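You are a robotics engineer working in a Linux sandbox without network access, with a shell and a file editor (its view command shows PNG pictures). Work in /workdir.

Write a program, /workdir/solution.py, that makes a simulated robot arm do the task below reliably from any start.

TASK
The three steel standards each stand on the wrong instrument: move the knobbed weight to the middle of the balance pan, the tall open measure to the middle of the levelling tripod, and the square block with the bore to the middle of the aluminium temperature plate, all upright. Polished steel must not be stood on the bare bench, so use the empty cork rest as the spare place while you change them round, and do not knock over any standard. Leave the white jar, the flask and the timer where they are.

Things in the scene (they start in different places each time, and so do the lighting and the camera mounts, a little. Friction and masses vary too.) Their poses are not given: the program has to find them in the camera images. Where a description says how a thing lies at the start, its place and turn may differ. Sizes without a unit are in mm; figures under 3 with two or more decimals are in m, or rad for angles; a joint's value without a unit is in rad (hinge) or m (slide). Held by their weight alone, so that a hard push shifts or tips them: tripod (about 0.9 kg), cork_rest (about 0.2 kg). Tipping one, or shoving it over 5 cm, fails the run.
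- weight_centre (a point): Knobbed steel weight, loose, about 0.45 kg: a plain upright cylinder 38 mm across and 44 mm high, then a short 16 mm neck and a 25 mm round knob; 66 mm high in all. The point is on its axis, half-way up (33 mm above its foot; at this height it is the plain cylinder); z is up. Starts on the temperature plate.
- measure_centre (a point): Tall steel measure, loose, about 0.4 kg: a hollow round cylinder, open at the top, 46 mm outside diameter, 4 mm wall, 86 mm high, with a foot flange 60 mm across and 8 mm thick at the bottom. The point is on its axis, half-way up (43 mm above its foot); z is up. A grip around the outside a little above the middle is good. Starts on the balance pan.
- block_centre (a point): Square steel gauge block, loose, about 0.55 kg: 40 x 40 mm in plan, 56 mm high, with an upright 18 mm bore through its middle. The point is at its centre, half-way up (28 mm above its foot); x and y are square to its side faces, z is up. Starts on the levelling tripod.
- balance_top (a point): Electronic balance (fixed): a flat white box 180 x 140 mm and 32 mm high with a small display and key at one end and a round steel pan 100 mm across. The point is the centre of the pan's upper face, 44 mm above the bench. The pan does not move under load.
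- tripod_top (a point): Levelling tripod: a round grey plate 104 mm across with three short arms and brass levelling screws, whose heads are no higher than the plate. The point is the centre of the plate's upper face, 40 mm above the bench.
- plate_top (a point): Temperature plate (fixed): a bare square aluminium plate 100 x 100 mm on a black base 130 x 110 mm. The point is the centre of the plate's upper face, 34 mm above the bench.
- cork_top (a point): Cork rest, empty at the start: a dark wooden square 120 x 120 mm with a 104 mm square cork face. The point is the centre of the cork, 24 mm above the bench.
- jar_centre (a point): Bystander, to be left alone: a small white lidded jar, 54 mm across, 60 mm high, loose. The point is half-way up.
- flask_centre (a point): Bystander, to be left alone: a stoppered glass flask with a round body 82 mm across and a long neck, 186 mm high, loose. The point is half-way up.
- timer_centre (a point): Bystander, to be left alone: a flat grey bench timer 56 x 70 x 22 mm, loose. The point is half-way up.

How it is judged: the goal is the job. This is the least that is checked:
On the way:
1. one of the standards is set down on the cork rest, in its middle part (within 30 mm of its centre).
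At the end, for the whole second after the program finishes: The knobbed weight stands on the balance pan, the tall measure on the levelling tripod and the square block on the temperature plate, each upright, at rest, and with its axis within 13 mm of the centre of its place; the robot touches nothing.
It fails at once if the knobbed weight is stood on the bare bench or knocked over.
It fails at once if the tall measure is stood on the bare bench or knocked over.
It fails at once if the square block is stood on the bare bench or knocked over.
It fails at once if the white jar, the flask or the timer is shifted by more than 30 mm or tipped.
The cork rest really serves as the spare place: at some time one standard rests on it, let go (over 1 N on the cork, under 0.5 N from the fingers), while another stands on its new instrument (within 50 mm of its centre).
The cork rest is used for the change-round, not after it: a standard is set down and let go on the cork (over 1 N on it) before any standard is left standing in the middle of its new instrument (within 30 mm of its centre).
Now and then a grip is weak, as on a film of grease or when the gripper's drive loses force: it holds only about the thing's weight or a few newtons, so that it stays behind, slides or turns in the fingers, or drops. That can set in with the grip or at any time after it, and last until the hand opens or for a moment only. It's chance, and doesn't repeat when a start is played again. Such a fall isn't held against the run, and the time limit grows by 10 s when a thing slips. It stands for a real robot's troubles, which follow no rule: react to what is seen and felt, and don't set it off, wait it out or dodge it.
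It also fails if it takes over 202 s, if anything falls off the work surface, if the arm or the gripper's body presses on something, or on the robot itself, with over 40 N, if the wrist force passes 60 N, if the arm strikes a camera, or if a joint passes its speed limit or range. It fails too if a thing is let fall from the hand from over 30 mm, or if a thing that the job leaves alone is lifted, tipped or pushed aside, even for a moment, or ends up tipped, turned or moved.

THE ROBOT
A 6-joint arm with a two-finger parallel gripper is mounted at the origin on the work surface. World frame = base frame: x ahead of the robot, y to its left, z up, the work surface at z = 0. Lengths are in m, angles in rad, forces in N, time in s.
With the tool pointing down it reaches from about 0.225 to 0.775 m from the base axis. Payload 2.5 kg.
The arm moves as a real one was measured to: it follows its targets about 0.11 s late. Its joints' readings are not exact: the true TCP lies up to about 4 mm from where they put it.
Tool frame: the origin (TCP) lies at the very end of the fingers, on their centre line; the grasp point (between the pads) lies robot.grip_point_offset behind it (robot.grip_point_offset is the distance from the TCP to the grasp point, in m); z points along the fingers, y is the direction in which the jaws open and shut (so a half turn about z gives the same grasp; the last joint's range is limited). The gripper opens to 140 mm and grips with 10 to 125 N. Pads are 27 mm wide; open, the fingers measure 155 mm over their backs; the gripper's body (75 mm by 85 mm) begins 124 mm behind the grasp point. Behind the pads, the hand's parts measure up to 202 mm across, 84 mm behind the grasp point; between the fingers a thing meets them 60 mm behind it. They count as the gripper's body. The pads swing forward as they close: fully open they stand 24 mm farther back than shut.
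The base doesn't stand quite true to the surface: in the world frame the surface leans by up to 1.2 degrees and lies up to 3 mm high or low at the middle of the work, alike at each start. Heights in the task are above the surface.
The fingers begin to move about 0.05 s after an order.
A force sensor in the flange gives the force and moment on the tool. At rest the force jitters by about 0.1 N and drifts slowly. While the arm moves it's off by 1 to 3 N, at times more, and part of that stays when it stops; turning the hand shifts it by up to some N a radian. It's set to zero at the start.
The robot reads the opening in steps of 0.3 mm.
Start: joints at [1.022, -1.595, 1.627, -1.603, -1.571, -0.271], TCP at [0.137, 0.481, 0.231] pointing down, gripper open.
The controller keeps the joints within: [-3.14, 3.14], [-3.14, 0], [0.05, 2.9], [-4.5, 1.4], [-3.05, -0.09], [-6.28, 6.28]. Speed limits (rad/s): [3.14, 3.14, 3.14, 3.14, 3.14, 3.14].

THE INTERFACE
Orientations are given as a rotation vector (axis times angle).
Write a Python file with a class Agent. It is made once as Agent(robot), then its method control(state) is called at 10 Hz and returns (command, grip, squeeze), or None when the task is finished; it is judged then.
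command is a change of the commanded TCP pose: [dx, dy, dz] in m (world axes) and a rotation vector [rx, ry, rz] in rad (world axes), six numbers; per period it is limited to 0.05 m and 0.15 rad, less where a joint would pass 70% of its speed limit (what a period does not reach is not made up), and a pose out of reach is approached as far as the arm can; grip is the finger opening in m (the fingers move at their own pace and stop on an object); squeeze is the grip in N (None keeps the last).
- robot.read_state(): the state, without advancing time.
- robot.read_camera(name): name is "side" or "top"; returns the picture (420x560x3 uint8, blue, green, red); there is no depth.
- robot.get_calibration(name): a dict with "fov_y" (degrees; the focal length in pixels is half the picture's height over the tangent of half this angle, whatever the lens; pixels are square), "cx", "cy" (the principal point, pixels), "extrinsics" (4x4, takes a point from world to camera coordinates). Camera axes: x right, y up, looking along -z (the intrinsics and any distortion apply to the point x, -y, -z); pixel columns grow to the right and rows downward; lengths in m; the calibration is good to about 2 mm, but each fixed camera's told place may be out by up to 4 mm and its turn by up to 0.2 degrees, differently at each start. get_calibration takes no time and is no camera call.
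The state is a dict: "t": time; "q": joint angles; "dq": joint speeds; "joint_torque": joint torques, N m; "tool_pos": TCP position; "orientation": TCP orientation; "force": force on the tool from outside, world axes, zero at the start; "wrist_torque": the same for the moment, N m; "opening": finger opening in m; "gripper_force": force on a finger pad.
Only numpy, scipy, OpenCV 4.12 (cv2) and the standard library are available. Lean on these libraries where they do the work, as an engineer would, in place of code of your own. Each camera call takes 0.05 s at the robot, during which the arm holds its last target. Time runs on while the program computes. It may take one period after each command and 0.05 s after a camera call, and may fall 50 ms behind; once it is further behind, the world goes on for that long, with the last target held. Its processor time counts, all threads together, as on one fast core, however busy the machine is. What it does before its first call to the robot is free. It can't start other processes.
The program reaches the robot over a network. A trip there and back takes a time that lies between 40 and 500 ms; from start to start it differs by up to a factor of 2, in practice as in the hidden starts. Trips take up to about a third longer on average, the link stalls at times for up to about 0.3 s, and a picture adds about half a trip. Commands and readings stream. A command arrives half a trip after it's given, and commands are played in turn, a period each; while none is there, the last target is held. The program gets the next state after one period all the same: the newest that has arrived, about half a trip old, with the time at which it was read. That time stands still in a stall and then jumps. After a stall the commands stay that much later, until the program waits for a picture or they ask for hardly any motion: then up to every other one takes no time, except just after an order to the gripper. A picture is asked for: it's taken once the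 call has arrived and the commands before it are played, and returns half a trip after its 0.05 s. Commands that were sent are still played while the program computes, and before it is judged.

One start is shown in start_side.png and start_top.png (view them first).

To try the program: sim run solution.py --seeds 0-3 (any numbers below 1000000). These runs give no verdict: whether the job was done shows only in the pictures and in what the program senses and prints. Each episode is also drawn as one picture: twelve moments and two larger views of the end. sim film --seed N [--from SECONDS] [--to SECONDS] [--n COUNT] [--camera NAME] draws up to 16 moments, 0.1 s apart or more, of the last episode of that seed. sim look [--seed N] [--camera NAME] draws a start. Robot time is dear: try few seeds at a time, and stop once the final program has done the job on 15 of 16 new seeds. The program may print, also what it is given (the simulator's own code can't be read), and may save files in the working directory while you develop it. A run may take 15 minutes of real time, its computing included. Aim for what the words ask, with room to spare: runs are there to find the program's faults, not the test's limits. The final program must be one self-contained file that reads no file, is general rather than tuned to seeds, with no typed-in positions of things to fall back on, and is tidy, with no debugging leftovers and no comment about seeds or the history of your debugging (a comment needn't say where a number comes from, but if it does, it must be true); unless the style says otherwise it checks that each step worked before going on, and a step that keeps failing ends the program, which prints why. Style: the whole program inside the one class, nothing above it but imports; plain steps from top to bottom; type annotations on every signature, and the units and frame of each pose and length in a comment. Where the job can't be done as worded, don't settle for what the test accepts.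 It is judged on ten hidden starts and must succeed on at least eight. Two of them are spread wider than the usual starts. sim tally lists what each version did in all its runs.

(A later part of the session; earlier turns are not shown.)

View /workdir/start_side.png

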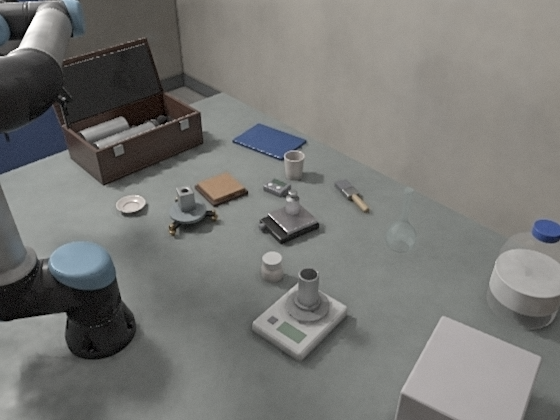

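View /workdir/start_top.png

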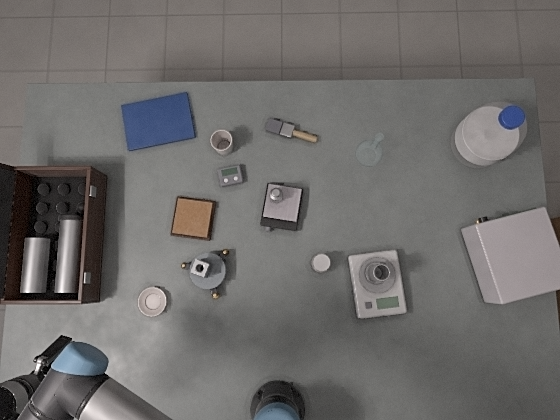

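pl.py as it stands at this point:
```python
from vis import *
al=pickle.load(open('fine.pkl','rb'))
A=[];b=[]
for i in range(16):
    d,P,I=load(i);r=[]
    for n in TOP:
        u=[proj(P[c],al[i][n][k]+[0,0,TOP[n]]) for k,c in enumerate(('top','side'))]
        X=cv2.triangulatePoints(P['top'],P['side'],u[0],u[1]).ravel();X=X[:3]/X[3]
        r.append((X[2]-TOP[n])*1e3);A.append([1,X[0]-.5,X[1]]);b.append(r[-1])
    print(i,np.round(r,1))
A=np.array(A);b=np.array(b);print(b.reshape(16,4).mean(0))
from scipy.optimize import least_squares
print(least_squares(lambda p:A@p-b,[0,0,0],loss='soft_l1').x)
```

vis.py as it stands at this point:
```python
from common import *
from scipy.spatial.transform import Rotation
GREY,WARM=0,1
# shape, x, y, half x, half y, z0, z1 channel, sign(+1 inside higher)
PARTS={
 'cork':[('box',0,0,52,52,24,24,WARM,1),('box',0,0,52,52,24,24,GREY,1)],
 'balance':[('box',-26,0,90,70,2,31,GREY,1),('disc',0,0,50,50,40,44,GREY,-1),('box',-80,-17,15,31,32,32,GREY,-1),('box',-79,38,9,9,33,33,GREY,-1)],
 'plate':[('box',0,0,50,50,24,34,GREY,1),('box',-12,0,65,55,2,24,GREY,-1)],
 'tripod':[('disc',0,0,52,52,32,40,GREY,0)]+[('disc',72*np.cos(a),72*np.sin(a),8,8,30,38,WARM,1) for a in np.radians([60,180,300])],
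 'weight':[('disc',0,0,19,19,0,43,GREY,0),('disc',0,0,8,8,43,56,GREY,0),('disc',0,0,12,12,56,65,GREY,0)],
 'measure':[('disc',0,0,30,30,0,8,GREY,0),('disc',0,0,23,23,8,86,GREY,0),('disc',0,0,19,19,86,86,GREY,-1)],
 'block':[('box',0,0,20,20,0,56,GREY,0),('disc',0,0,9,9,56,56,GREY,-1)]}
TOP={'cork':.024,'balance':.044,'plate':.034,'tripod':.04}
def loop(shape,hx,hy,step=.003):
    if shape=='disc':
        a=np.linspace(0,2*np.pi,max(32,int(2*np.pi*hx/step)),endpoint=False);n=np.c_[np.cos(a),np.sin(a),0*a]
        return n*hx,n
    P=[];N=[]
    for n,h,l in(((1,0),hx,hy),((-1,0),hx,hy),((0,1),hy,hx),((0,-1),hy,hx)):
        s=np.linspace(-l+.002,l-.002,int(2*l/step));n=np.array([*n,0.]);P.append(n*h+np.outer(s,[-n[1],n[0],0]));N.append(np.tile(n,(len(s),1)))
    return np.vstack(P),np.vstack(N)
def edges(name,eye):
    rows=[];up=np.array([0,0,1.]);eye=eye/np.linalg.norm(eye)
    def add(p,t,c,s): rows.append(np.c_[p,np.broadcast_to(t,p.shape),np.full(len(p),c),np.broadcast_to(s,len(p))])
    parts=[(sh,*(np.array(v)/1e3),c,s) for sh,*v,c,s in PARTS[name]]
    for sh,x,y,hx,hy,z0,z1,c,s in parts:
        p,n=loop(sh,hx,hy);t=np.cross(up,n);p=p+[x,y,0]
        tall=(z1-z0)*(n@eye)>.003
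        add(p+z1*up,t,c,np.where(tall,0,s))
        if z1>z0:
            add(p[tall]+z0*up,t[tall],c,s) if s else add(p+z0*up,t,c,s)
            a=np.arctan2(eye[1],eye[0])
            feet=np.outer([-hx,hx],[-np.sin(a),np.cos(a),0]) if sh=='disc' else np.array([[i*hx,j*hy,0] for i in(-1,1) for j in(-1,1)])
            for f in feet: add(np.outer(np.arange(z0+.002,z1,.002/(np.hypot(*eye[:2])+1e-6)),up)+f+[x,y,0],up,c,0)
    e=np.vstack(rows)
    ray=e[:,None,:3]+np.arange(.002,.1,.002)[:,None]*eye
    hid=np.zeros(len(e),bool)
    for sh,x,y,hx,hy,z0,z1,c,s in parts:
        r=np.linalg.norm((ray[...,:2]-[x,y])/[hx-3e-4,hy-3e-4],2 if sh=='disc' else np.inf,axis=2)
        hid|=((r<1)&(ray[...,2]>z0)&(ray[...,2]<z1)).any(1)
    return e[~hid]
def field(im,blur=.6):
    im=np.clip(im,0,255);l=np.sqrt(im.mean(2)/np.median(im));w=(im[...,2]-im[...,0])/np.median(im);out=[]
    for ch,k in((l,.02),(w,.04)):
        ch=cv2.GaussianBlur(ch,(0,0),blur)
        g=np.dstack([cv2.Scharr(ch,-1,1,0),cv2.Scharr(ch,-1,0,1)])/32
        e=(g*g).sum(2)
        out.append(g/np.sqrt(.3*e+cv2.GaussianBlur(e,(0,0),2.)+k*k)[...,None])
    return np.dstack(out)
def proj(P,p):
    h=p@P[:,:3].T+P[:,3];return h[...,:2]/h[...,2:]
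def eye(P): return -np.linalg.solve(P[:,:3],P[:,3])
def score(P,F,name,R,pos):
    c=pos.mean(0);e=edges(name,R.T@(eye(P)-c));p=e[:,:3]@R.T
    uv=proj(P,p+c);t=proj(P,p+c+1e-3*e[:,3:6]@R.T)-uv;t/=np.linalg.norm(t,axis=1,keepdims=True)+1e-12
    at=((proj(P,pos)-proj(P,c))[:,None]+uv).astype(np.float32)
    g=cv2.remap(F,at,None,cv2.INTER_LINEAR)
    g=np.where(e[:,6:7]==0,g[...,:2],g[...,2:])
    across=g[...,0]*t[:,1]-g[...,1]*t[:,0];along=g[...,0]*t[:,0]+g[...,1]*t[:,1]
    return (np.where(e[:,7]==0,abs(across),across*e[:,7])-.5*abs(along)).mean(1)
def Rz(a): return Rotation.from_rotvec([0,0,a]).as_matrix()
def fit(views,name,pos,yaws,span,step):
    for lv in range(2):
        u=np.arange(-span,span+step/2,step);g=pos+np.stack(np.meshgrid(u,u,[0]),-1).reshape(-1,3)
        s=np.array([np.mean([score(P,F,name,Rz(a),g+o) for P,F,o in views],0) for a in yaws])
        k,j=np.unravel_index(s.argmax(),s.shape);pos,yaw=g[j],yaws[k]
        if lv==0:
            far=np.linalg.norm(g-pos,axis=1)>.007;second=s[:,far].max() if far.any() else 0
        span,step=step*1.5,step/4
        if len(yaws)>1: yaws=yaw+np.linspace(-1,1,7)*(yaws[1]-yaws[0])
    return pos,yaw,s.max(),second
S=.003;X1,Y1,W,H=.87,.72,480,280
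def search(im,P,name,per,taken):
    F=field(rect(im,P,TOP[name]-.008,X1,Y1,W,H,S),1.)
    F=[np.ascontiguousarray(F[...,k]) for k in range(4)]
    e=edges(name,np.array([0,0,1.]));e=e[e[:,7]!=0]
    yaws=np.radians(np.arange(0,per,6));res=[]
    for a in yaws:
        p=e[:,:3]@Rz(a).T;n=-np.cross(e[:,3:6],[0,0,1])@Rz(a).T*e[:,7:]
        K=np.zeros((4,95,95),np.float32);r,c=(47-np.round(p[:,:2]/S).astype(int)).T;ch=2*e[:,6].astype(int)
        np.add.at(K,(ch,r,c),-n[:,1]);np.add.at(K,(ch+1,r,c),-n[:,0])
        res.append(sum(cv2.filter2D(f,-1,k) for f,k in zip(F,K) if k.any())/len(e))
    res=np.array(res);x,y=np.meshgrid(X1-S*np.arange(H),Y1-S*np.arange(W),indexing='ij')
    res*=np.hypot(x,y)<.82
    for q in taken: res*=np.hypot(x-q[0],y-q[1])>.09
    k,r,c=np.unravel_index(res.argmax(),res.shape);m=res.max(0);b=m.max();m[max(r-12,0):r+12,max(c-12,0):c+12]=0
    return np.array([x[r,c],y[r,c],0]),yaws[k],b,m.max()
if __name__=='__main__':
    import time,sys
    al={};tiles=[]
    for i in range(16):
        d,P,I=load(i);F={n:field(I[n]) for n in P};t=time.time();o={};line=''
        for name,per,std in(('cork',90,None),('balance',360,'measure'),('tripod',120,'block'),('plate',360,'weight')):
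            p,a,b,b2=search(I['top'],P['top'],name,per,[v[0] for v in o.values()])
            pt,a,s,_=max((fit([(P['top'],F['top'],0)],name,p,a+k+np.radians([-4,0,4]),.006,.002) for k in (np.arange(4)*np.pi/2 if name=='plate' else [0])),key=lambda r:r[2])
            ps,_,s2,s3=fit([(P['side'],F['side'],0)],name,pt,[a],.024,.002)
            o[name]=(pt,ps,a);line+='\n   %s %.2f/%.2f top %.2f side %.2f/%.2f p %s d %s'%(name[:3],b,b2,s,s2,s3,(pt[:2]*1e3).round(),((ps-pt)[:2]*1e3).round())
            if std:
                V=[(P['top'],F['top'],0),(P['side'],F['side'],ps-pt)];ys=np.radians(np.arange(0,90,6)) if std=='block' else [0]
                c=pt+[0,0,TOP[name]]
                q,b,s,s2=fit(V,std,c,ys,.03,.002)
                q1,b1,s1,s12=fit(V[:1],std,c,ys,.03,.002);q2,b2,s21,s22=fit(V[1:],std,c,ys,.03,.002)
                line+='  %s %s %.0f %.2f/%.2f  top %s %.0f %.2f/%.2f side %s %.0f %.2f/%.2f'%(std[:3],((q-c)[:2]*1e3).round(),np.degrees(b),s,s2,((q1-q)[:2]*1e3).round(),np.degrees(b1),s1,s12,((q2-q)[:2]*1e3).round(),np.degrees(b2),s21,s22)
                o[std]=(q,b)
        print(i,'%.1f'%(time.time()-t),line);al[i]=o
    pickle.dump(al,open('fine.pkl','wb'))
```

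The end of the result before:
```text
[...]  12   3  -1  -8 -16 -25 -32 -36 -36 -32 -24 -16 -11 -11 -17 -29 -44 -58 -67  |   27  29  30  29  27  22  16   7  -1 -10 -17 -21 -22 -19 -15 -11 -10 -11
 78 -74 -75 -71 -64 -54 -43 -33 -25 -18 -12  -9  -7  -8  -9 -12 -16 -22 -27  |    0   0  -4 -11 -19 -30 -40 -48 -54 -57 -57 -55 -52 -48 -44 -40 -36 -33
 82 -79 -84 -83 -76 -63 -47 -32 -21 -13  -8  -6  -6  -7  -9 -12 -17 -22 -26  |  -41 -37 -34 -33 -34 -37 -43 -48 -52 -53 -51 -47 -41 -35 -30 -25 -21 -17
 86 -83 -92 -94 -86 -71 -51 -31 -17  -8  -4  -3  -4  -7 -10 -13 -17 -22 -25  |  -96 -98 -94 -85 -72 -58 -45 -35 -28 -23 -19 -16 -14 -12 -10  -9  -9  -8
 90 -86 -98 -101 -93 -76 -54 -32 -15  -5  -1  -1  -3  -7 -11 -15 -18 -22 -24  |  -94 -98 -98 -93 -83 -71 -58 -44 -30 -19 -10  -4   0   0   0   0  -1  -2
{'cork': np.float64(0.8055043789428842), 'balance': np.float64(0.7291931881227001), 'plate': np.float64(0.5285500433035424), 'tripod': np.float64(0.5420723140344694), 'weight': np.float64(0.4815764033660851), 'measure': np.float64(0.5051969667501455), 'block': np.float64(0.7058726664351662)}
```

```bash
cd /workdir; python3 - <<'E'
s=open('vis.py').read()
a=s.index('PARTS={');b=s.index('TOP=')
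s=s[:a]+'''PARTS={
 'cork':[('box',0,0,52,52,24,24,WARM,1),('box',0,0,52,52,24,24,GREY,1)],
 'balance':[('box',-26,0,90,70,30,30,GREY,1),('disc',0,0,50,50,44,44,GREY,-1),('box',-80,-17,15,31,32,32,GREY,-1),('box',-79,38,9,9,33,33,GREY,-1)],
 'plate':[('box',0,0,49.5,49.5,33,33,GREY,1),('box',-12,0,67,57,4,24,GREY,-.5)],
 'tripod':[('disc',0,0,52,52,40,40,GREY,0)]+[('disc',72*np.cos(a),72*np.sin(a),8,8,34,34,WARM,1) for a in np.radians([60,180,300])],
 'weight':[('disc',0,0,19,19,0,43,GREY,0),('disc',0,0,12,12,56,65,GREY,0),('disc',0,0,21,21,0,0,GREY,-1),('disc',0,0,20,20,40,40,GREY,-1),('disc',0,0,16,16,58,58,GREY,-1),('disc',0,0,9.5,9.5,61,61,GREY,1),('disc',0,0,10,10,49,49,GREY,-.5)],
 'measure':[('disc',0,0,30,30,0,8,GREY,0),('disc',0,0,23,23,8,86,GREY,0),('disc',0,0,18,18,86,86,GREY,-3),('disc',0,0,32,32,2,2,GREY,-1)],
 'block':[('box',0,0,20,20,0,56,GREY,0),('disc',0,0,9,9,56,56,GREY,-1)]}
'''+s[b:]
s=s.replace("def add(p,t,c,s): rows.append(np.c_[p,np.broadcast_to(t,p.shape),np.full(len(p),c),np.broadcast_to(s,len(p))])","def add(p,t,c,s): rows.append(np.c_[p,np.broadcast_to(t,p.shape),np.full(len(p),c),np.broadcast_to(s,len(p)),np.full(len(p),z1>z0)])").replace("return e[~hid]","return e[~(hid&(e[:,8]>0)),:8]")
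open('vis.py','w').write(s)
E
python3 vis.py > o.txt; grep pla o.txt; grep tri o.txt; grep bal o.txt;python3 pl.py
```

```text
   pla 0.55/0.36 top 0.58 side 0.28/0.20 p [ 468. -420.] d [-4. -2.]  wei [-2. -8.] 0 0.38/0.15  top [ 2. -1.] 0 0.46/0.23 side [-1.  1.] 0 0.34/0.14
   pla 0.60/0.33 top 0.61 side 0.22/0.20 p [523. 168.] d [ -1. -19.]  wei [-4. -3.] 0 0.28/0.14  top [ 2. -1.] 0 0.33/0.13 side [-2.  1.] 0 0.28/0.17
   pla 0.68/0.33 top 0.61 side 0.37/0.30 p [492. 108.] d [-1.  7.]  wei [15. -7.] 0 0.34/0.22  top [-10.  -6.] 0 0.25/0.23 side [1. 1.] 0 0.44/0.33
   pla 0.68/0.33 top 0.62 side 0.35/0.26 p [546.  98.] d [-2. -3.]  wei [10.  4.] 0 0.42/0.31  top [ 0. -2.] 0 0.39/0.30 side [0. 1.] 0 0.46/0.31
   pla 0.70/0.32 top 0.65 side 0.31/0.29 p [474. 100.] d [-4. -4.]  wei [-7. -0.] 0 0.36/0.18  top [ 0. -1.] 0 0.44/0.28 side [0. 3.] 0 0.33/0.17
   pla 0.71/0.31 top 0.62 side 0.26/0.23 p [ 637. -134.] d [-6. -8.]  wei [ 0. -2.] 0 0.16/0.15  top [0. 0.] 0 0.28/0.12 side [ 7. 11.] 0 0.29/0.16
   pla 0.66/0.30 top 0.61 side 0.30/0.29 p [ 629. -106.] d [ 4. -6.]  wei [-9.  6.] 0 0.21/0.20  top [ 1. -1.] 0 0.41/0.21 side [1. 9.] 0 0.37/0.23
   pla 0.63/0.33 top 0.60 side 0.42/0.35 p [ 651. -190.] d [-0.  7.]  wei [-4. -2.] 0 0.39/0.26  top [-1.  0.] 0 0.35/0.26 side [2. 1.] 0 0.45/0.33
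   pla 0.67/0.32 top 0.59 side 0.29/0.23 p [ 540. -156.] d [ -4. -14.]  wei [-11.  -4.] 0 0.20/0.17  top [ 2. -9.] 0 0.31/0.24 side [-1.  1.] 0 0.24/0.12
   pla 0.67/0.32 top 0.59 side 0.32/0.23 p [707. -92.] d [-13.  -1.]  wei [-12.   9.] 0 0.23/0.11  top [1. 0.] 0 0.28/0.19 side [-0.  3.] 0 0.23/0.12
   pla 0.71/0.33 top 0.66 side 0.27/0.26 p [455.  63.] d [-1. -2.]  wei [8. 5.] 0 0.29/0.21  top [1. 0.] 0 0.46/0.21 side [-3.  8.] 0 0.30/0.16
   pla 0.52/0.33 top 0.55 side 0.29/0.29 p [ 376. -455.] d [ 5. -3.]  wei [10. -5.] 0 0.18/0.11  top [-5. -9.] 0 0.22/0.13 side [0. 0.] 0 0.29/0.09
   pla 0.55/0.31 top 0.54 side 0.27/0.25 p [ 561. -321.] d [-3.  4.]  wei [-16.  -4.] 0 0.35/0.16  top [ 0. -1.] 0 0.50/0.28 side [-1.  2.] 0 0.25/0.09
   pla 0.66/0.30 top 0.63 side 0.35/0.29 p [ 478. -120.] d [-8.  3.]  wei [-13.  -8.] 0 0.36/0.16  top [-1.  0.] 0 0.33/0.17 side [1. 0.] 0 0.39/0.26
   pla 0.67/0.31 top 0.65 side 0.29/0.24 p [424.  98.] d [ 2. -8.]  wei [5. 8.] 0 0.34/0.18  top [1. 0.] 0 0.36/0.20 side [-2.  1.] 0 0.38/0.25
   pla 0.57/0.29 top 0.55 side 0.25/0.21 p [ 566. -206.] d [-2. -4.]  wei [  8. -16.] 0 0.38/0.28  top [0. 1.] 0 0.53/0.41 side [-1. -1.] 0 0.23/0.15
   tri 0.77/0.55 top 0.72 side 0.36/0.28 p [624. 264.] d [-11.  -8.]  blo [10.  5.] 82 0.72/0.40  top [0. 0.] 82 0.74/0.40 side [0. 0.] 82 0.71/0.52
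   tri 0.69/0.50 top 0.81 side 0.41/0.29 p [ 699. -133.] d [  0. -14.]  blo [-10.   8.] 86 0.77/0.39  top [ 0. -1.] 84 0.84/0.38 side [-1.  1.] -2 0.73/0.48
   tri 0.79/0.57 top 0.80 side 0.36/0.26 p [626. 350.] d [-1.  8.]  blo [0. 4.] 46 0.73/0.46  top [0. 1.] 46 0.77/0.43 side [-0. -1.] 48 0.72/0.54
   tri 0.81/0.55 top 0.64 side 0.28/0.22 p [469. 300.] d [-6. -6.]  blo [1. 4.] 18 0.72/0.42  top [-1.  1.] 16 0.70/0.42 side [ 0. -1.] 18 0.77/0.56
   tri 0.74/0.52 top 0.75 side 0.32/0.27 p [472. 406.] d [-7. -2.]  blo [-13.  -2.] 76 0.65/0.37  top [-1.  1.] 76 0.67/0.36 side [ 1. -1.] 78 0.65/0.43
   tri 0.73/0.52 top 0.70 side 0.47/0.30 p [ 530. -420.] d [6. 1.]  blo [-8. -4.] 10 0.74/0.37  top [ 0. -1.] 10 0.79/0.37 side [0. 1.] 10 0.72/0.41
   tri 0.68/0.48 top 0.69 side 0.36/0.26 p [478. 334.] d [3. 1.]  blo [15. -5.] 80 0.66/0.44  top [0. 0.] 80 0.71/0.40 side [1. 2.] 78 0.62/0.42
   tri 0.73/0.51 top 0.75 side 0.46/0.27 p [ 399. -242.] d [0. 7.]  blo [ 5. 11.] 44 0.76/0.39  top [-2.  1.] 44 0.68/0.42 side [-1. -1.] 42 0.91/0.55
   tri 0.69/0.53 top 0.73 side 0.37/0.29 p [518. 263.] d [ -8. -13.]  blo [-0. -1.] 74 0.68/0.40  top [ 0. -1.] 74 0.76/0.42 side [0. 2.] 76 0.62/0.46
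   tri 0.81/0.56 top 0.76 side 0.33/0.27 p [449. 254.] d [-13.   0.]  blo [ 4. -5.] 74 0.71/0.40  top [1. 1.] 74 0.79/0.38 side [-1. -0.] 74 0.64/0.46
   tri 0.75/0.55 top 0.79 side 0.46/0.27 p [ 488. -272.] d [1. 6.]  blo [-4. -5.] 24 0.77/0.38  top [-1.  0.] 22 0.85/0.43 side [ 0. -2.] 22 0.70/0.44
   tri 0.72/0.51 top 0.68 side 0.45/0.35 p [ 522. -209.] d [6. 4.]  blo [ -4. -11.] 8 0.68/0.33  top [-1.  1.] 8 0.76/0.39 side [0. 0.] 10 0.63/0.33
   tri 0.77/0.57 top 0.73 side 0.25/0.21 p [602. 348.] d [-11.  -1.]  blo [2. 4.] 50 0.75/0.42  top [0. 0.] 48 0.86/0.46 side [0. 1.] 50 0.65/0.47
   tri 0.79/0.53 top 0.77 side 0.46/0.32 p [510.  86.] d [-6. -2.]  blo [10.  9.] 10 0.73/0.36  top [1. 1.] 12 0.85/0.44 side [-1. -2.] 10 0.64/0.38
   tri 0.80/0.57 top 0.70 side 0.49/0.27 p [ 612. -295.] d [ 0. -3.]  blo [-3.  7.] 32 0.73/0.36  top [0. 0.] 36 0.80/0.44 side [-1.  0.] 32 0.68/0.43
   tri 0.76/0.54 top 0.73 side 0.39/0.29 p [395. 225.] d [-3. -7.]  blo [8. 6.] 76 0.73/0.37  top [1. 0.] 76 0.88/0.44 side [-1. -1.] 76 0.62/0.49
   bal 0.89/0.67 top 0.94 side 0.65/0.45 p [548. -72.] d [-8. -3.]  mea [2. 1.] 0 0.67/0.54  top [0. 1.] 0 0.79/0.51 side [-1. -2.] 0 0.61/0.46
   bal 0.86/0.68 top 0.81 side 0.69/0.43 p [ 364. -272.] d [  2. -13.]  mea [-3.  9.] 0 0.75/0.45  top [1. 0.] 0 0.76/0.52 side [0. 0.] 0 0.75/0.50
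   bal 0.93/0.69 top 0.96 side 0.66/0.42 p [ 659. -162.] d [1. 7.]  mea [6. 4.] 0 0.68/0.52  top [0. 0.] 0 0.70/0.51 side [ 0. -1.] 0 0.67/0.47
   bal 0.85/0.59 top 0.88 side 0.31/0.22 p [489. -82.] d [ 0. -4.]  mea [-4.  1.] 0 0.78/0.38  top [ 0. -2.] 0 0.82/0.51 side [0. 1.] 0 0.83/0.45
   bal 0.89/0.68 top 0.92 side 0.74/0.39 p [ 440. -337.] d [ 1. -1.]  mea [ 1. -5.] 0 0.78/0.42  top [ 0. -1.] 0 0.81/0.50 side [1. 1.] 0 0.78/0.42
   bal 0.85/0.58 top 0.92 side 0.59/0.42 p [608. 317.] d [2. 5.]  mea [ 5. -6.] 0 0.65/0.42  top [0. 1.] 0 0.72/0.43 side [1. 1.] 0 0.58/0.48
   bal 0.91/0.61 top 0.93 side 0.64/0.42 p [577. 146.] d [4. 4.]  mea [-6.  1.] 0 0.63/0.46  top [-0.  0.] 0 0.70/0.43 side [ 0. -1.] 0 0.58/0.47
   bal 0.83/0.65 top 0.81 side 0.61/0.38 p [424.  73.] d [-2.  4.]  mea [-1. -7.] 0 0.83/0.51  top [-1.  0.] 0 0.81/0.50 side [1. 1.] 0 0.87/0.58
   bal 0.89/0.64 top 0.86 side 0.70/0.45 p [475.  39.] d [-4. -7.]  mea [-3. -3.] 0 0.64/0.40  top [0. 1.] 0 0.72/0.58 side [ 1. -1.] 0 0.57/0.42
   bal 0.86/0.65 top 0.79 side 0.63/0.44 p [ 529. -313.] d [-8.  1.]  mea [5. 9.] 0 0.71/0.43  top [ 0. -1.] 0 0.75/0.53 side [-0.  1.] 0 0.71/0.46
   bal 0.91/0.63 top 0.97 side 0.64/0.41 p [ 625. -124.] d [0. 5.]  mea [-2.  9.] 0 0.69/0.43  top [-0. -2.] 0 0.74/0.43 side [-0.  1.] 0 0.66/0.46
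   bal 0.89/0.64 top 0.85 side 0.72/0.54 p [484.  14.] d [6. 4.]  mea [ 0. -1.] 0 0.64/0.51  top [-1.  4.] 0 0.77/0.57 side [2. 2.] 0 0.54/0.37
   bal 0.83/0.63 top 0.82 side 0.68/0.46 p [446. 214.] d [-11.   2.]  mea [7. 7.] 0 0.70/0.40  top [-1.  0.] 0 0.82/0.52 side [2. 0.] 0 0.61/0.37
   bal 0.80/0.62 top 0.76 side 0.65/0.39 p [ 575. -404.] d [-6. -2.]  mea [ 6. -2.] 0 0.70/0.51  top [ 1. -1.] 0 0.76/0.45 side [0. 2.] 0 0.71/0.49
   bal 0.69/0.59 top 0.65 side 0.64/0.44 p [614. -97.] d [ 1. -5.]  mea [ 1. -0.] 0 0.79/0.50  top [1. 0.] 0 0.81/0.53 side [-1.  0.] 0 0.79/0.54
   bal 0.76/0.67 top 0.63 side 0.68/0.45 p [614. -13.] d [-4. -4.]  mea [2. 8.] 0 0.70/0.43  top [0. 0.] 0 0.78/0.52 side [-2. -1.] 0 0.64/0.43
0 [-8.3 -5.9 -3.  -9.8]
1 [-12.3  -8.3 -13.7 -10.2]
2 [5.4 5.2 4.4 4.5]
3 [ 0.6 -3.  -2.9 -6. ]
4 [-2.2 -0.1 -4.8 -3.8]
5 [ 1.9  3.5 -8.7  3.4]
6 [ 3.8  4.3 -2.9  1.5]
7 [0.4 1.4 4.9 5.1]
8 [ -4.   -7.2 -12.5 -12.1]
9 [-3.8 -3.6 -6.7 -5.7]
10 [ 2.2  3.6 -2.   4.8]
11 [0.8 5.1 0.1 5.8]
12 [-1.2 -3.7  1.3 -5.5]
13 [-7.1 -4.3 -2.  -4.5]
14 [-6.  -3.3 -4.6 -1.8]
15 [-7.7 -4.8 -4.2 -6.2]
[-2.33420514 -1.318368   -3.56839938 -2.52435268]
[-2.96227247 -5.41034941 -6.12656712]
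```

```bash
cd /workdir; mkdir -p logs; cat > exp.py <<'E'
import numpy as np,pickle,os
from scipy.spatial.transform import Rotation as Ro
class Agent:
    def __init__(s,robot):
        s.r=robot;s.st=robot.read_state();s.p=s.st['tool_pos'].copy();s.R=Ro.from_rotvec(s.st['orientation']);s.g=.14;s.sq=40;s.log=[];s.tag='';s.it=s.run()
    def control(s,st):
        s.st=st;c=next(s.it,None);s.log.append((s.tag,st,s.p.copy(),s.g))
        if c is None: pickle.dump(s.log,open('/workdir/logs/exp.pkl','wb'))
        return c
    def wait(s,n):
        for i in range(n): yield np.zeros(6),s.g,s.sq
    def move(s,p,yaw,v,lin=False):
        R=Ro.from_euler('xz',[np.pi,yaw]);rv=(R*s.R.inv()).as_rotvec();d=np.array(p)-s.p
        n=int(max(np.linalg.norm(d)/v*10,np.linalg.norm(rv)/.08,5));u=np.linspace(0,1,n+1)
        for k in np.diff(u if lin else u*u*(3-2*u)):
            s.p=s.p+d*k;yield np.r_[d*k,rv*k],s.g,s.sq
        s.R=R
    def run(s):
        b=np.array([.634,.269,0]);c=np.array([.405,.224,0]);y=np.radians(82);Z=lambda z:np.array([0,0,z])
        s.g=.08;s.tag='go';yield from s.move(b+Z(.23),y,.25);yield from s.move(b+Z(.056),y,.1);yield from s.wait(10)
        s.tag='close';s.g=0;yield from s.wait(15)
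        s.tag='lift';yield from s.move(b+Z(.12),y,.06);yield from s.wait(8)
        s.tag='carry';yield from s.move(c+Z(.12),y,.15);yield from s.move(c+Z(.052),y,.06);yield from s.wait(8)
        s.tag='soft';s.sq=15;yield from s.wait(8);f0=s.st['force'][2]
        s.tag='down'
        while s.st['force'][2]-f0<3 and s.p[2]>.028:
            s.p=s.p-Z(.0006);yield np.r_[-Z(.0006),0,0,0],s.g,s.sq
        s.tag='hold';yield from s.wait(10)
        s.tag='open';s.g=.08;yield from s.wait(10)
        s.tag='up';yield from s.move(c+Z(.23),y,.15);yield from s.move([.12,.33,.23],1.2,.2);yield from s.wait(8)
        pickle.dump([s.r.read_camera(n) for n in('top','side')],open('/workdir/logs/expim.pkl','wb'))
E
sim run exp.py --seeds 0; python3 - <<'E'
import pickle,numpy as np
np.set_printoptions(suppress=True,linewidth=200,precision=2)
for k,(tag,s,p,g) in enumerate(pickle.load(open('/workdir/logs/exp.pkl','rb'))):
    if tag in('go','up','carry') and k%3: continue
    print(tag,'%.2f'%s['t'],(p*1e3).round(1),((s['tool_pos']-p)*1e3).round(1),s['force'],(s['wrist_torque']*1e3).round(),'%.1f %.1f'%(s['opening']*1e3,s['gripper_force']))
E
```

```text
seed 0: ran (21.64 s)
  peaks (forces smoothed over 0.04 s; joint_speed as a share of its limit): {'wrist_N': 14.29, 'joint_speed': 0.28}
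seed 0 drawn, picture: /workdir/pics/film_17_0.png
1 run
go 0.00 [140.4 479.4 231.2] [-3.3  1.4  0. ] [0. 0. 0.] [-0. -1.  0.] 140.0 0.0
go 0.21 [184.3 460.7 231.1] [-46.2  19.7   0.1] [-0.99  0.44 -0.23] [24. 54.  9.] 126.1 0.0
go 0.51 [265.9 425.9 230.9] [-100.4   42.9    0.3] [-2.2   1.01 -0.46] [ 62. 183.   2.] 80.0 0.0
go 0.81 [367.8 382.5 230.6] [-134.1   57.7    0.4] [-2.18 -0.24 -0.34] [29. 88. -0.] 80.0 0.0
go 1.11 [472.6 337.8 230.4] [-142.9   61.7    0.5] [-0.61  1.07 -0.93] [19. 43.  3.] 80.0 0.0
go 1.41 [562.9 299.3 230.2] [-127.9   55.3    0.5] [-0.92  1.82 -0.91] [21. 22. -3.] 80.0 0.0
go 1.70 [621.3 274.4 230. ] [-91.6  39.5   0.4] [-0.97 -0.06 -0.42] [-23.   6.   9.] 80.0 0.0
go 2.01 [634.  269.  228.3] [-30.2  13.    1.8] [-0.43 -0.24 -0.32] [-24. -31.   5.] 80.0 0.0
go 2.32 [634.  269.  205.6] [-0.8  0.3 23.9] [-1.13  0.8   0.33] [  4. -14.   3.] 80.0 0.0
go 2.62 [634.  269.  165.8] [ 0.1  0.  49.5] [-0.69  0.3   0.17] [34. 30.  1.] 80.0 0.0
go 2.92 [634.  269.  120.2] [ 0.2  0.  58.9] [ 0.36  0.15 -0.28] [11. 16. -5.] 80.0 0.0
go 3.22 [634.  269.   80.4] [ 0.1  0.  55.2] [-1.18 -0.57  0.86] [21. 37. -3.] 80.0 0.0
go 3.52 [634.  269.   57.7] [ 0.   0.  33.9] [-0.42  0.62 -0.94] [32. 44.  2.] 80.0 0.0
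go 3.82 [634. 269.  56.] [-0.1 -0.   7.3] [ 0.05 -0.07 -0.25] [-3. 32.  1.] 80.0 0.0
go 4.12 [634. 269.  56.] [-0. -0.  0.] [-1.25  0.51  0.03] [42. 57.  8.] 80.0 0.0
go 4.42 [634. 269.  56.] [ 0. -0.  0.] [-1.11  1.05  0.17] [36. 41. -3.] 80.0 0.0
close 4.72 [634. 269.  56.] [-0. -0. -0.] [-1.05  0.89 -0.05] [38. 48.  3.] 80.0 0.0
close 4.79 [634. 269.  56.] [-0. -0.  0.] [-1.32  0.68  0.1 ] [45. 43. -2.] 80.0 0.0
close 4.92 [634. 269.  56.] [-0. -0. -0.] [-1.4   0.66 -0.06] [39. 55. -4.] 80.0 0.0
close 5.02 [634. 269.  56.] [0. 0. 0.] [-1.41  0.73  0.07] [32. 47. -4.] 70.2 0.0
close 5.12 [634. 269.  56.] [-0.1  0.1 -0. ] [-16.62   5.12   5.75] [1195. 4173.  -55.] 43.1 4.5
close 5.22 [634. 269.  56.] [0.2 0.  0.3] [-1.01  0.19  1.99] [ 8. 17.  9.] 38.6 42.0
close 5.33 [634. 269.  56.] [0.2 0.  0.3] [-0.84  0.07  2.28] [ 8.  8. 13.] 38.6 42.0
close 5.41 [634. 269.  56.] [0.2 0.  0.3] [-1.05  0.24  2.33] [ 9. 17. 11.] 38.6 42.0
close 5.53 [634. 269.  56.] [0.2 0.  0.3] [-1.05 -0.2   2.17] [16. 23.  6.] 38.6 42.0
close 5.62 [634. 269.  56.] [0.2 0.  0.3] [-1.11  0.12  2.59] [ 6. 14.  8.] 38.6 42.0
close 5.72 [634. 269.  56.] [0.2 0.  0.3] [-1.02  0.4   1.94] [ 8.  9. 11.] 38.6 42.0
close 5.83 [634. 269.  56.] [0.2 0.  0.3] [-1.02  0.01  2.16] [-1. 11. 15.] 38.6 42.0
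close 5.91 [634. 269.  56.] [0.2 0.  0.3] [-1.06  0.28  2.15] [17. 12. 14.] 38.6 42.0
close 6.03 [634. 269.  56.] [0.2 0.  0.3] [-0.87  0.14  2.34] [ 9. 11. 11.] 38.6 42.0
close 6.12 [634. 269.  56.] [0.2 0.  0.3] [-0.97  0.05  2.3 ] [9. 8. 6.] 38.6 42.0
lift 6.22 [634.  269.   57.8] [ 0.2  0.  -1.5] [-1.15  0.06  2.25] [19. 11.  1.] 38.6 42.0
lift 6.32 [634.  269.   62.7] [ 0.2  0.  -6.4] [-0.86 -0.04  2.07] [11. 11. 12.] 38.6 42.0
lift 6.42 [634.  269.   69.8] [  0.2   0.  -13.6] [-1.08  0.01  1.91] [ 8. 18.  9.] 38.6 42.0
lift 6.51 [634.  269.   78.5] [  0.   -0.  -22.2] [-1.26 -0.04 -3.07] [  56. -126.   12.] 38.6 41.4
lift 6.62 [634. 269.  88.] [ -0.6  -0.1 -30.4] [-1.58  0.64 -7.34] [17. 90.  8.] 38.6 41.1
lift 6.72 [634.  269.   97.5] [ -0.6  -0.1 -34.7] [-0.41  0.38 -7.3 ] [28. 40. -1.] 38.6 41.1
lift 6.82 [634.  269.  106.2] [ -0.5  -0.1 -37. ] [-1.21  0.04 -7.94] [18. 64.  6.] 38.6 41.1
lift 6.92 [634.  269.  113.3] [ -0.5  -0.1 -34.8] [-1.74  0.82 -6.51] [27. 52. -8.] 38.6 41.1
lift 7.02 [634.  269.  118.2] [ -0.4  -0.1 -31.1] [-1.24 -0.05 -7.32] [12. 32.  5.] 38.6 41.1
lift 7.10 [634. 269. 120.] [ -0.4  -0.1 -25.1] [-1.13  1.   -6.2 ] [32. 49. -8.] 38.6 41.1
lift 7.21 [634. 269. 120.] [ -0.4  -0.1 -15.7] [-1.12  0.73 -6.86] [35. 32. -4.] 38.6 41.1
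lift 7.32 [634. 269. 120.] [-0.3 -0.1 -7.9] [-0.67 -0.13 -6.73] [-5. 27.  8.] 38.6 41.1
lift 7.41 [634. 269. 120.] [-0.3 -0.1 -3.5] [-1.22  0.18 -6.23] [10. 22. -3.] 38.6 41.1
lift 7.53 [634. 269. 120.] [-0.3 -0.1 -1.1] [-0.32  0.27 -6.9 ] [10. 11.  1.] 38.6 41.1
lift 7.62 [634. 269. 120.] [-0.4 -0.1 -0.8] [-0.37  0.46 -7.01] [ 16.  11. -13.] 38.6 41.1
lift 7.71 [634. 269. 120.] [-0.4 -0.1 -0.8] [-0.42  0.42 -7.17] [28.  7.  2.] 38.6 41.1
lift 7.82 [634. 269. 120.] [-0.4 -0.1 -0.8] [-0.21  0.74 -7.28] [19. 17. -3.] 38.6 41.1
lift 7.92 [634. 269. 120.] [-0.4 -0.1 -0.8] [-0.25  0.5  -7.16] [22. 11. -2.] 38.6 41.1
carry 8.01 [631.1 268.4 120. ] [ 2.5  0.5 -0.8] [-0.26  0.45 -7.1 ] [ 22.  18. -11.] 38.6 41.1
carry 8.32 [593.8 261.1 120. ] [39.2  7.7 -0.8] [ 0.08  0.63 -6.87] [ 30. -75.   1.] 38.6 41.1
carry 8.62 [530.9 248.7 120. ] [76.9 15.1 -0.8] [-0.31 -1.21 -7.66] [ 26. -89.   7.] 38.6 41.1
carry 8.93 [464.4 235.7 120. ] [86.8 17.  -0.5] [-1.23 -0.02 -5.77] [ 34. -14.   3.] 38.6 41.1
carry 9.22 [416.1 226.2 120. ] [69.6 13.7 -0.3] [-1.78 -0.94 -7.61] [13. 89.  8.] 38.6 41.1
carry 9.53 [405.  224.  118.4] [23.2  4.6  1.2] [-1.15  0.3  -7.12] [ -5. 149.  -6.] 38.6 41.1
carry 9.81 [405.  224.   99.6] [ 0.6  0.1 19.8] [-1.38 -0.51 -6.19] [-27. 172.   5.] 38.6 41.1
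carry 10.12 [405.  224.   72.4] [-0.3 -0.1 34.4] [ 0.15  0.54 -6.52] [37. 34.  2.] 38.6 41.1
carry 10.43 [405.  224.   53.6] [-0.4 -0.1 26.7] [-0.52  0.48 -6.32] [18. 53.  3.] 38.6 41.1
carry 10.72 [405. 224.  52.] [-0.6 -0.1  5.9] [-1.06 -0.14 -5.35] [14. 67.  4.] 38.6 41.1
carry 11.02 [405. 224.  52.] [-0.5 -0.1 -0.4] [-0.98  0.41 -6.71] [31. 38. -6.] 38.6 41.1
carry 11.31 [405. 224.  52.] [-0.5 -0.1 -0.5] [-1.29  0.49 -6.87] [25. 58.  4.] 38.6 41.1
soft 11.43 [405. 224.  52.] [-0.5 -0.1 -0.5] [-1.01  0.4  -6.54] [14. 51. -2.] 38.6 41.1
soft 11.53 [405. 224.  52.] [-0.5 -0.1 -0.5] [-1.18  0.29 -6.59] [18. 47.  0.] 38.6 41.1
soft 11.61 [405. 224.  52.] [-0.5 -0.1 -0.5] [-1.35  0.34 -6.72] [32. 58. -7.] 38.6 41.1
soft 11.72 [405. 224.  52.] [-0.5 -0.1 -0.5] [-1.31  0.43 -6.56] [22. 49. -2.] 38.6 41.1
soft 11.81 [405. 224.  52.] [-0.5 -0.1 -0.5] [-1.19  0.46 -6.7 ] [19. 59. -0.] 38.6 41.1
soft 11.92 [405. 224.  52.] [-0.5 -0.1 -0.5] [-1.03  0.27 -6.68] [ 9. 50. -2.] 38.6 41.1
soft 12.03 [405. 224.  52.] [-0.5 -0.1 -0.5] [-1.29  0.26 -6.89] [30. 52. -0.] 38.6 41.1
soft 12.12 [405. 224.  52.] [-0.5 -0.1 -0.5] [-1.01  0.23 -6.58] [ 15.  44. -10.] 38.6 41.1
down 12.21 [405.  224.   51.4] [-0.5 -0.1  0.1] [-1.47  0.38 -6.44] [15. 47. -9.] 38.6 41.1
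down 12.30 [405.  224.   50.8] [-0.5 -0.1  0.7] [-1.27  0.52 -6.9 ] [21. 56.  9.] 38.6 41.1
down 12.43 [405.  224.   50.2] [-0.5 -0.1  1.3] [-0.9   0.63 -7.08] [26. 57.  1.] 38.6 41.1
down 12.52 [405.  224.   49.6] [-0.5 -0.1  1.8] [-0.78  0.5  -6.95] [18. 49. 10.] 38.6 41.1
down 12.62 [405. 224.  49.] [-0.5 -0.1  1.9] [-0.93  0.46 -6.65] [22. 46. -4.] 38.6 41.1
down 12.71 [405.  224.   48.4] [-0.5 -0.1  2. ] [-0.81  0.44 -6.51] [30. 35.  1.] 38.6 41.1
down 12.82 [405.  224.   47.8] [-0.5 -0.1  1.9] [-0.52  0.7  -6.64] [ 26.  33. -17.] 38.6 41.1
down 12.93 [405.  224.   47.2] [-0.5 -0.1  1.9] [-0.72  0.22 -6.59] [ 15.  43. -10.] 38.6 41.1
down 13.02 [405.  224.   46.6] [-0.5 -0.1  1.9] [-0.19  0.04 -6.46] [ 8. 24.  4.] 38.6 41.1
down 13.11 [405. 224.  46.] [-0.5 -0.1  2. ] [-0.45  0.49 -6.49] [14. 31.  4.] 38.6 41.1
down 13.22 [405.  224.   45.4] [-0.5 -0.1  1.9] [-0.91 -0.21 -6.26] [17. 32.  2.] 38.6 41.1
down 13.32 [405.  224.   44.8] [-0.5 -0.1  1.9] [-1.16 -0.43 -6.54] [-4. 53.  1.] 38.6 41.1
down 13.41 [405.  224.   44.2] [-0.5 -0.1  2. ] [-1.42 -0.13 -6.42] [19. 74. -1.] 38.6 41.1
down 13.52 [405.  224.   43.6] [-0.5 -0.1  1.9] [-1.68  0.7  -6.05] [34. 67.  4.] 38.6 41.1
down 13.62 [405. 224.  43.] [-0.5 -0.1  1.9] [-1.4   0.28 -6.47] [15. 58.  1.] 38.6 41.1
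down 13.69 [405.  224.   42.4] [-0.5 -0.1  2.1] [-1.08  0.32 -6.12] [ 7. 64. -7.] 38.6 41.1
down 13.82 [405.  224.   41.8] [-0.5 -0.1  1.9] [-1.18  0.07 -6.43] [ 8. 46. -3.] 38.6 41.1
down 13.90 [405.  224.   41.2] [-0.5 -0.1  2. ] [-1.46  0.32 -6.1 ] [31. 63.  5.] 38.6 41.1
down 14.03 [405.  224.   40.6] [-0.5 -0.1  1.9] [-1.47  0.42 -6.36] [16. 66.  1.] 38.6 41.1
hold 14.12 [405.  224.   40.6] [-0.2 -0.   1.7] [-3.39 -0.35  4.8 ] [-142.  998.   -2.] 38.6 42.1
hold 14.22 [405.  224.   40.6] [0.1 0.1 1.5] [-4.99 -0.13 12.02] [-267. 1441.  -13.] 38.6 42.8
hold 14.32 [405.  224.   40.6] [0.3 0.1 1.2] [-5.57 -0.   13.36] [-124. 1522.    3.] 38.6 43.1
hold 14.43 [405.  224.   40.6] [0.3 0.2 0.7] [-5.18 -0.13 13.02] [ -41. 1510.    0.] 38.6 43.6
hold 14.53 [405.  224.   40.6] [0.3 0.2 0.6] [-5.59 -0.24 13.95] [ -61. 1591.   10.] 38.6 43.7
hold 14.62 [405.  224.   40.6] [0.3 0.2 0.6] [-5.48 -0.47 13.58] [ -68. 1618.   -0.] 38.6 43.7
hold 14.72 [405.  224.   40.6] [0.3 0.2 0.6] [-5.6  -0.3  13.81] [ -64. 1630.    1.] 38.6 43.7
hold 14.82 [405.  224.   40.6] [0.3 0.2 0.6] [-5.43 -0.16 13.86] [ -66. 1627.   -7.] 38.6 43.7
hold 14.91 [405.  224.   40.6] [0.3 0.2 0.6] [-5.65 -0.11 13.77] [ -64. 1629.   -7.] 38.6 43.7
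hold 15.02 [405.  224.   40.6] [0.3 0.2 0.6] [-5.83 -0.34 13.84] [ -76. 1634.    7.] 38.6 43.7
open 15.12 [405.  224.   40.6] [0.3 0.2 0.6] [-5.45 -0.37 13.61] [ -78. 1622.    1.] 38.6 43.7
open 15.22 [405.  224.   40.6] [0.3 0.2 0.6] [-5.64 -0.18 14.16] [ -77. 1616.   -7.] 38.6 43.7
open 15.32 [405.  224.   40.6] [0.3 0.2 0.6] [-5.46 -0.24 13.74] [ -77. 1619.   -1.] 38.6 43.7
open 15.42 [405.  224.   40.6] [0.1 0.1 0.3] [-2.13 -0.03  0.05] [25. 82.  8.] 48.8 0.0
open 15.53 [405.  224.   40.6] [-0.  0.  0.] [-1.77  0.02 -0.1 ] [ 5. 61.  4.] 75.6 0.0
open 15.62 [405.  224.   40.6] [-0. -0.  0.] [-1.34 -0.09  0.15] [ 5. 54.  3.] 80.0 0.0
open 15.72 [405.  224.   40.6] [-0. -0. -0.] [-1.31  0.13 -0.1 ] [15. 53.  4.] 80.0 0.0
open 15.80 [405.  224.   40.6] [-0. -0. -0.] [-1.56  0.09 -0.18] [17. 60. -0.] 80.0 0.0
open 15.91 [405.  224.   40.6] [-0. -0. -0.] [-1.6   0.4  -0.14] [ 5. 56.  8.] 80.0 0.0
open 16.02 [405.  224.   40.6] [-0. -0. -0.] [-1.45  0.17 -0.06] [11. 56. -0.] 80.0 0.0
up 16.12 [405.  224.   44.3] [-0.  -0.  -3.7] [-1.17  0.11 -0.34] [16. 49. -1.] 80.0 0.0
up 16.40 [405.  224.   89.7] [ -0.1  -0.  -48.7] [-1.89 -0.25 -0.82] [12. 66.  4.] 80.0 0.0
up 16.71 [405.  224.  158.8] [ -0.   -0.  -89.4] [-1.31  1.45 -1.27] [23. 38. -1.] 80.0 0.0
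up 17.00 [405. 224. 216.] [  0.3   0.1 -84.9] [-1.08 -0.25 -0.48] [ 2. 41.  2.] 80.0 0.0
up 17.32 [401.4 225.4 230. ] [  4.   -1.3 -29.2] [-1.64  0.31 -0.6 ] [ 5. 36. -3.] 80.0 0.0
up 17.62 [355.  242.6 230. ] [ 49.2 -18.2  -0.8] [-1.03  0.47 -1.44] [-22.  -0.  -6.] 80.0 0.0
up 17.91 [276.7 271.7 230. ] [ 99.2 -36.8  -0.1] [ 0.3   0.58 -0.71] [-34. -72.   6.] 80.0 0.0
up 18.21 [193.9 302.5 230. ] [113.  -41.6   0.1] [-1.68 -0.59 -1.25] [10. -2.  1.] 80.0 0.0
up 18.52 [133.8 324.8 230. ] [ 85.  -31.    0.1] [-0.38 -0.16  0.06] [29. 19. -9.] 80.0 0.0
up 18.82 [120. 330. 230.] [ 29.5 -10.7   0.1] [-0.58  2.1  -0.3 ] [36. 60. -2.] 80.0 0.0
up 19.12 [120. 330. 230.] [ 0.8 -0.3  0. ] [ 0.08 -0.09  0.12] [27. 44. -5.] 80.0 0.0
up 19.42 [120. 330. 230.] [-0.  0.  0.] [ 0.5   0.28 -0.09] [ 26. -19.  -2.] 80.0 0.0
```

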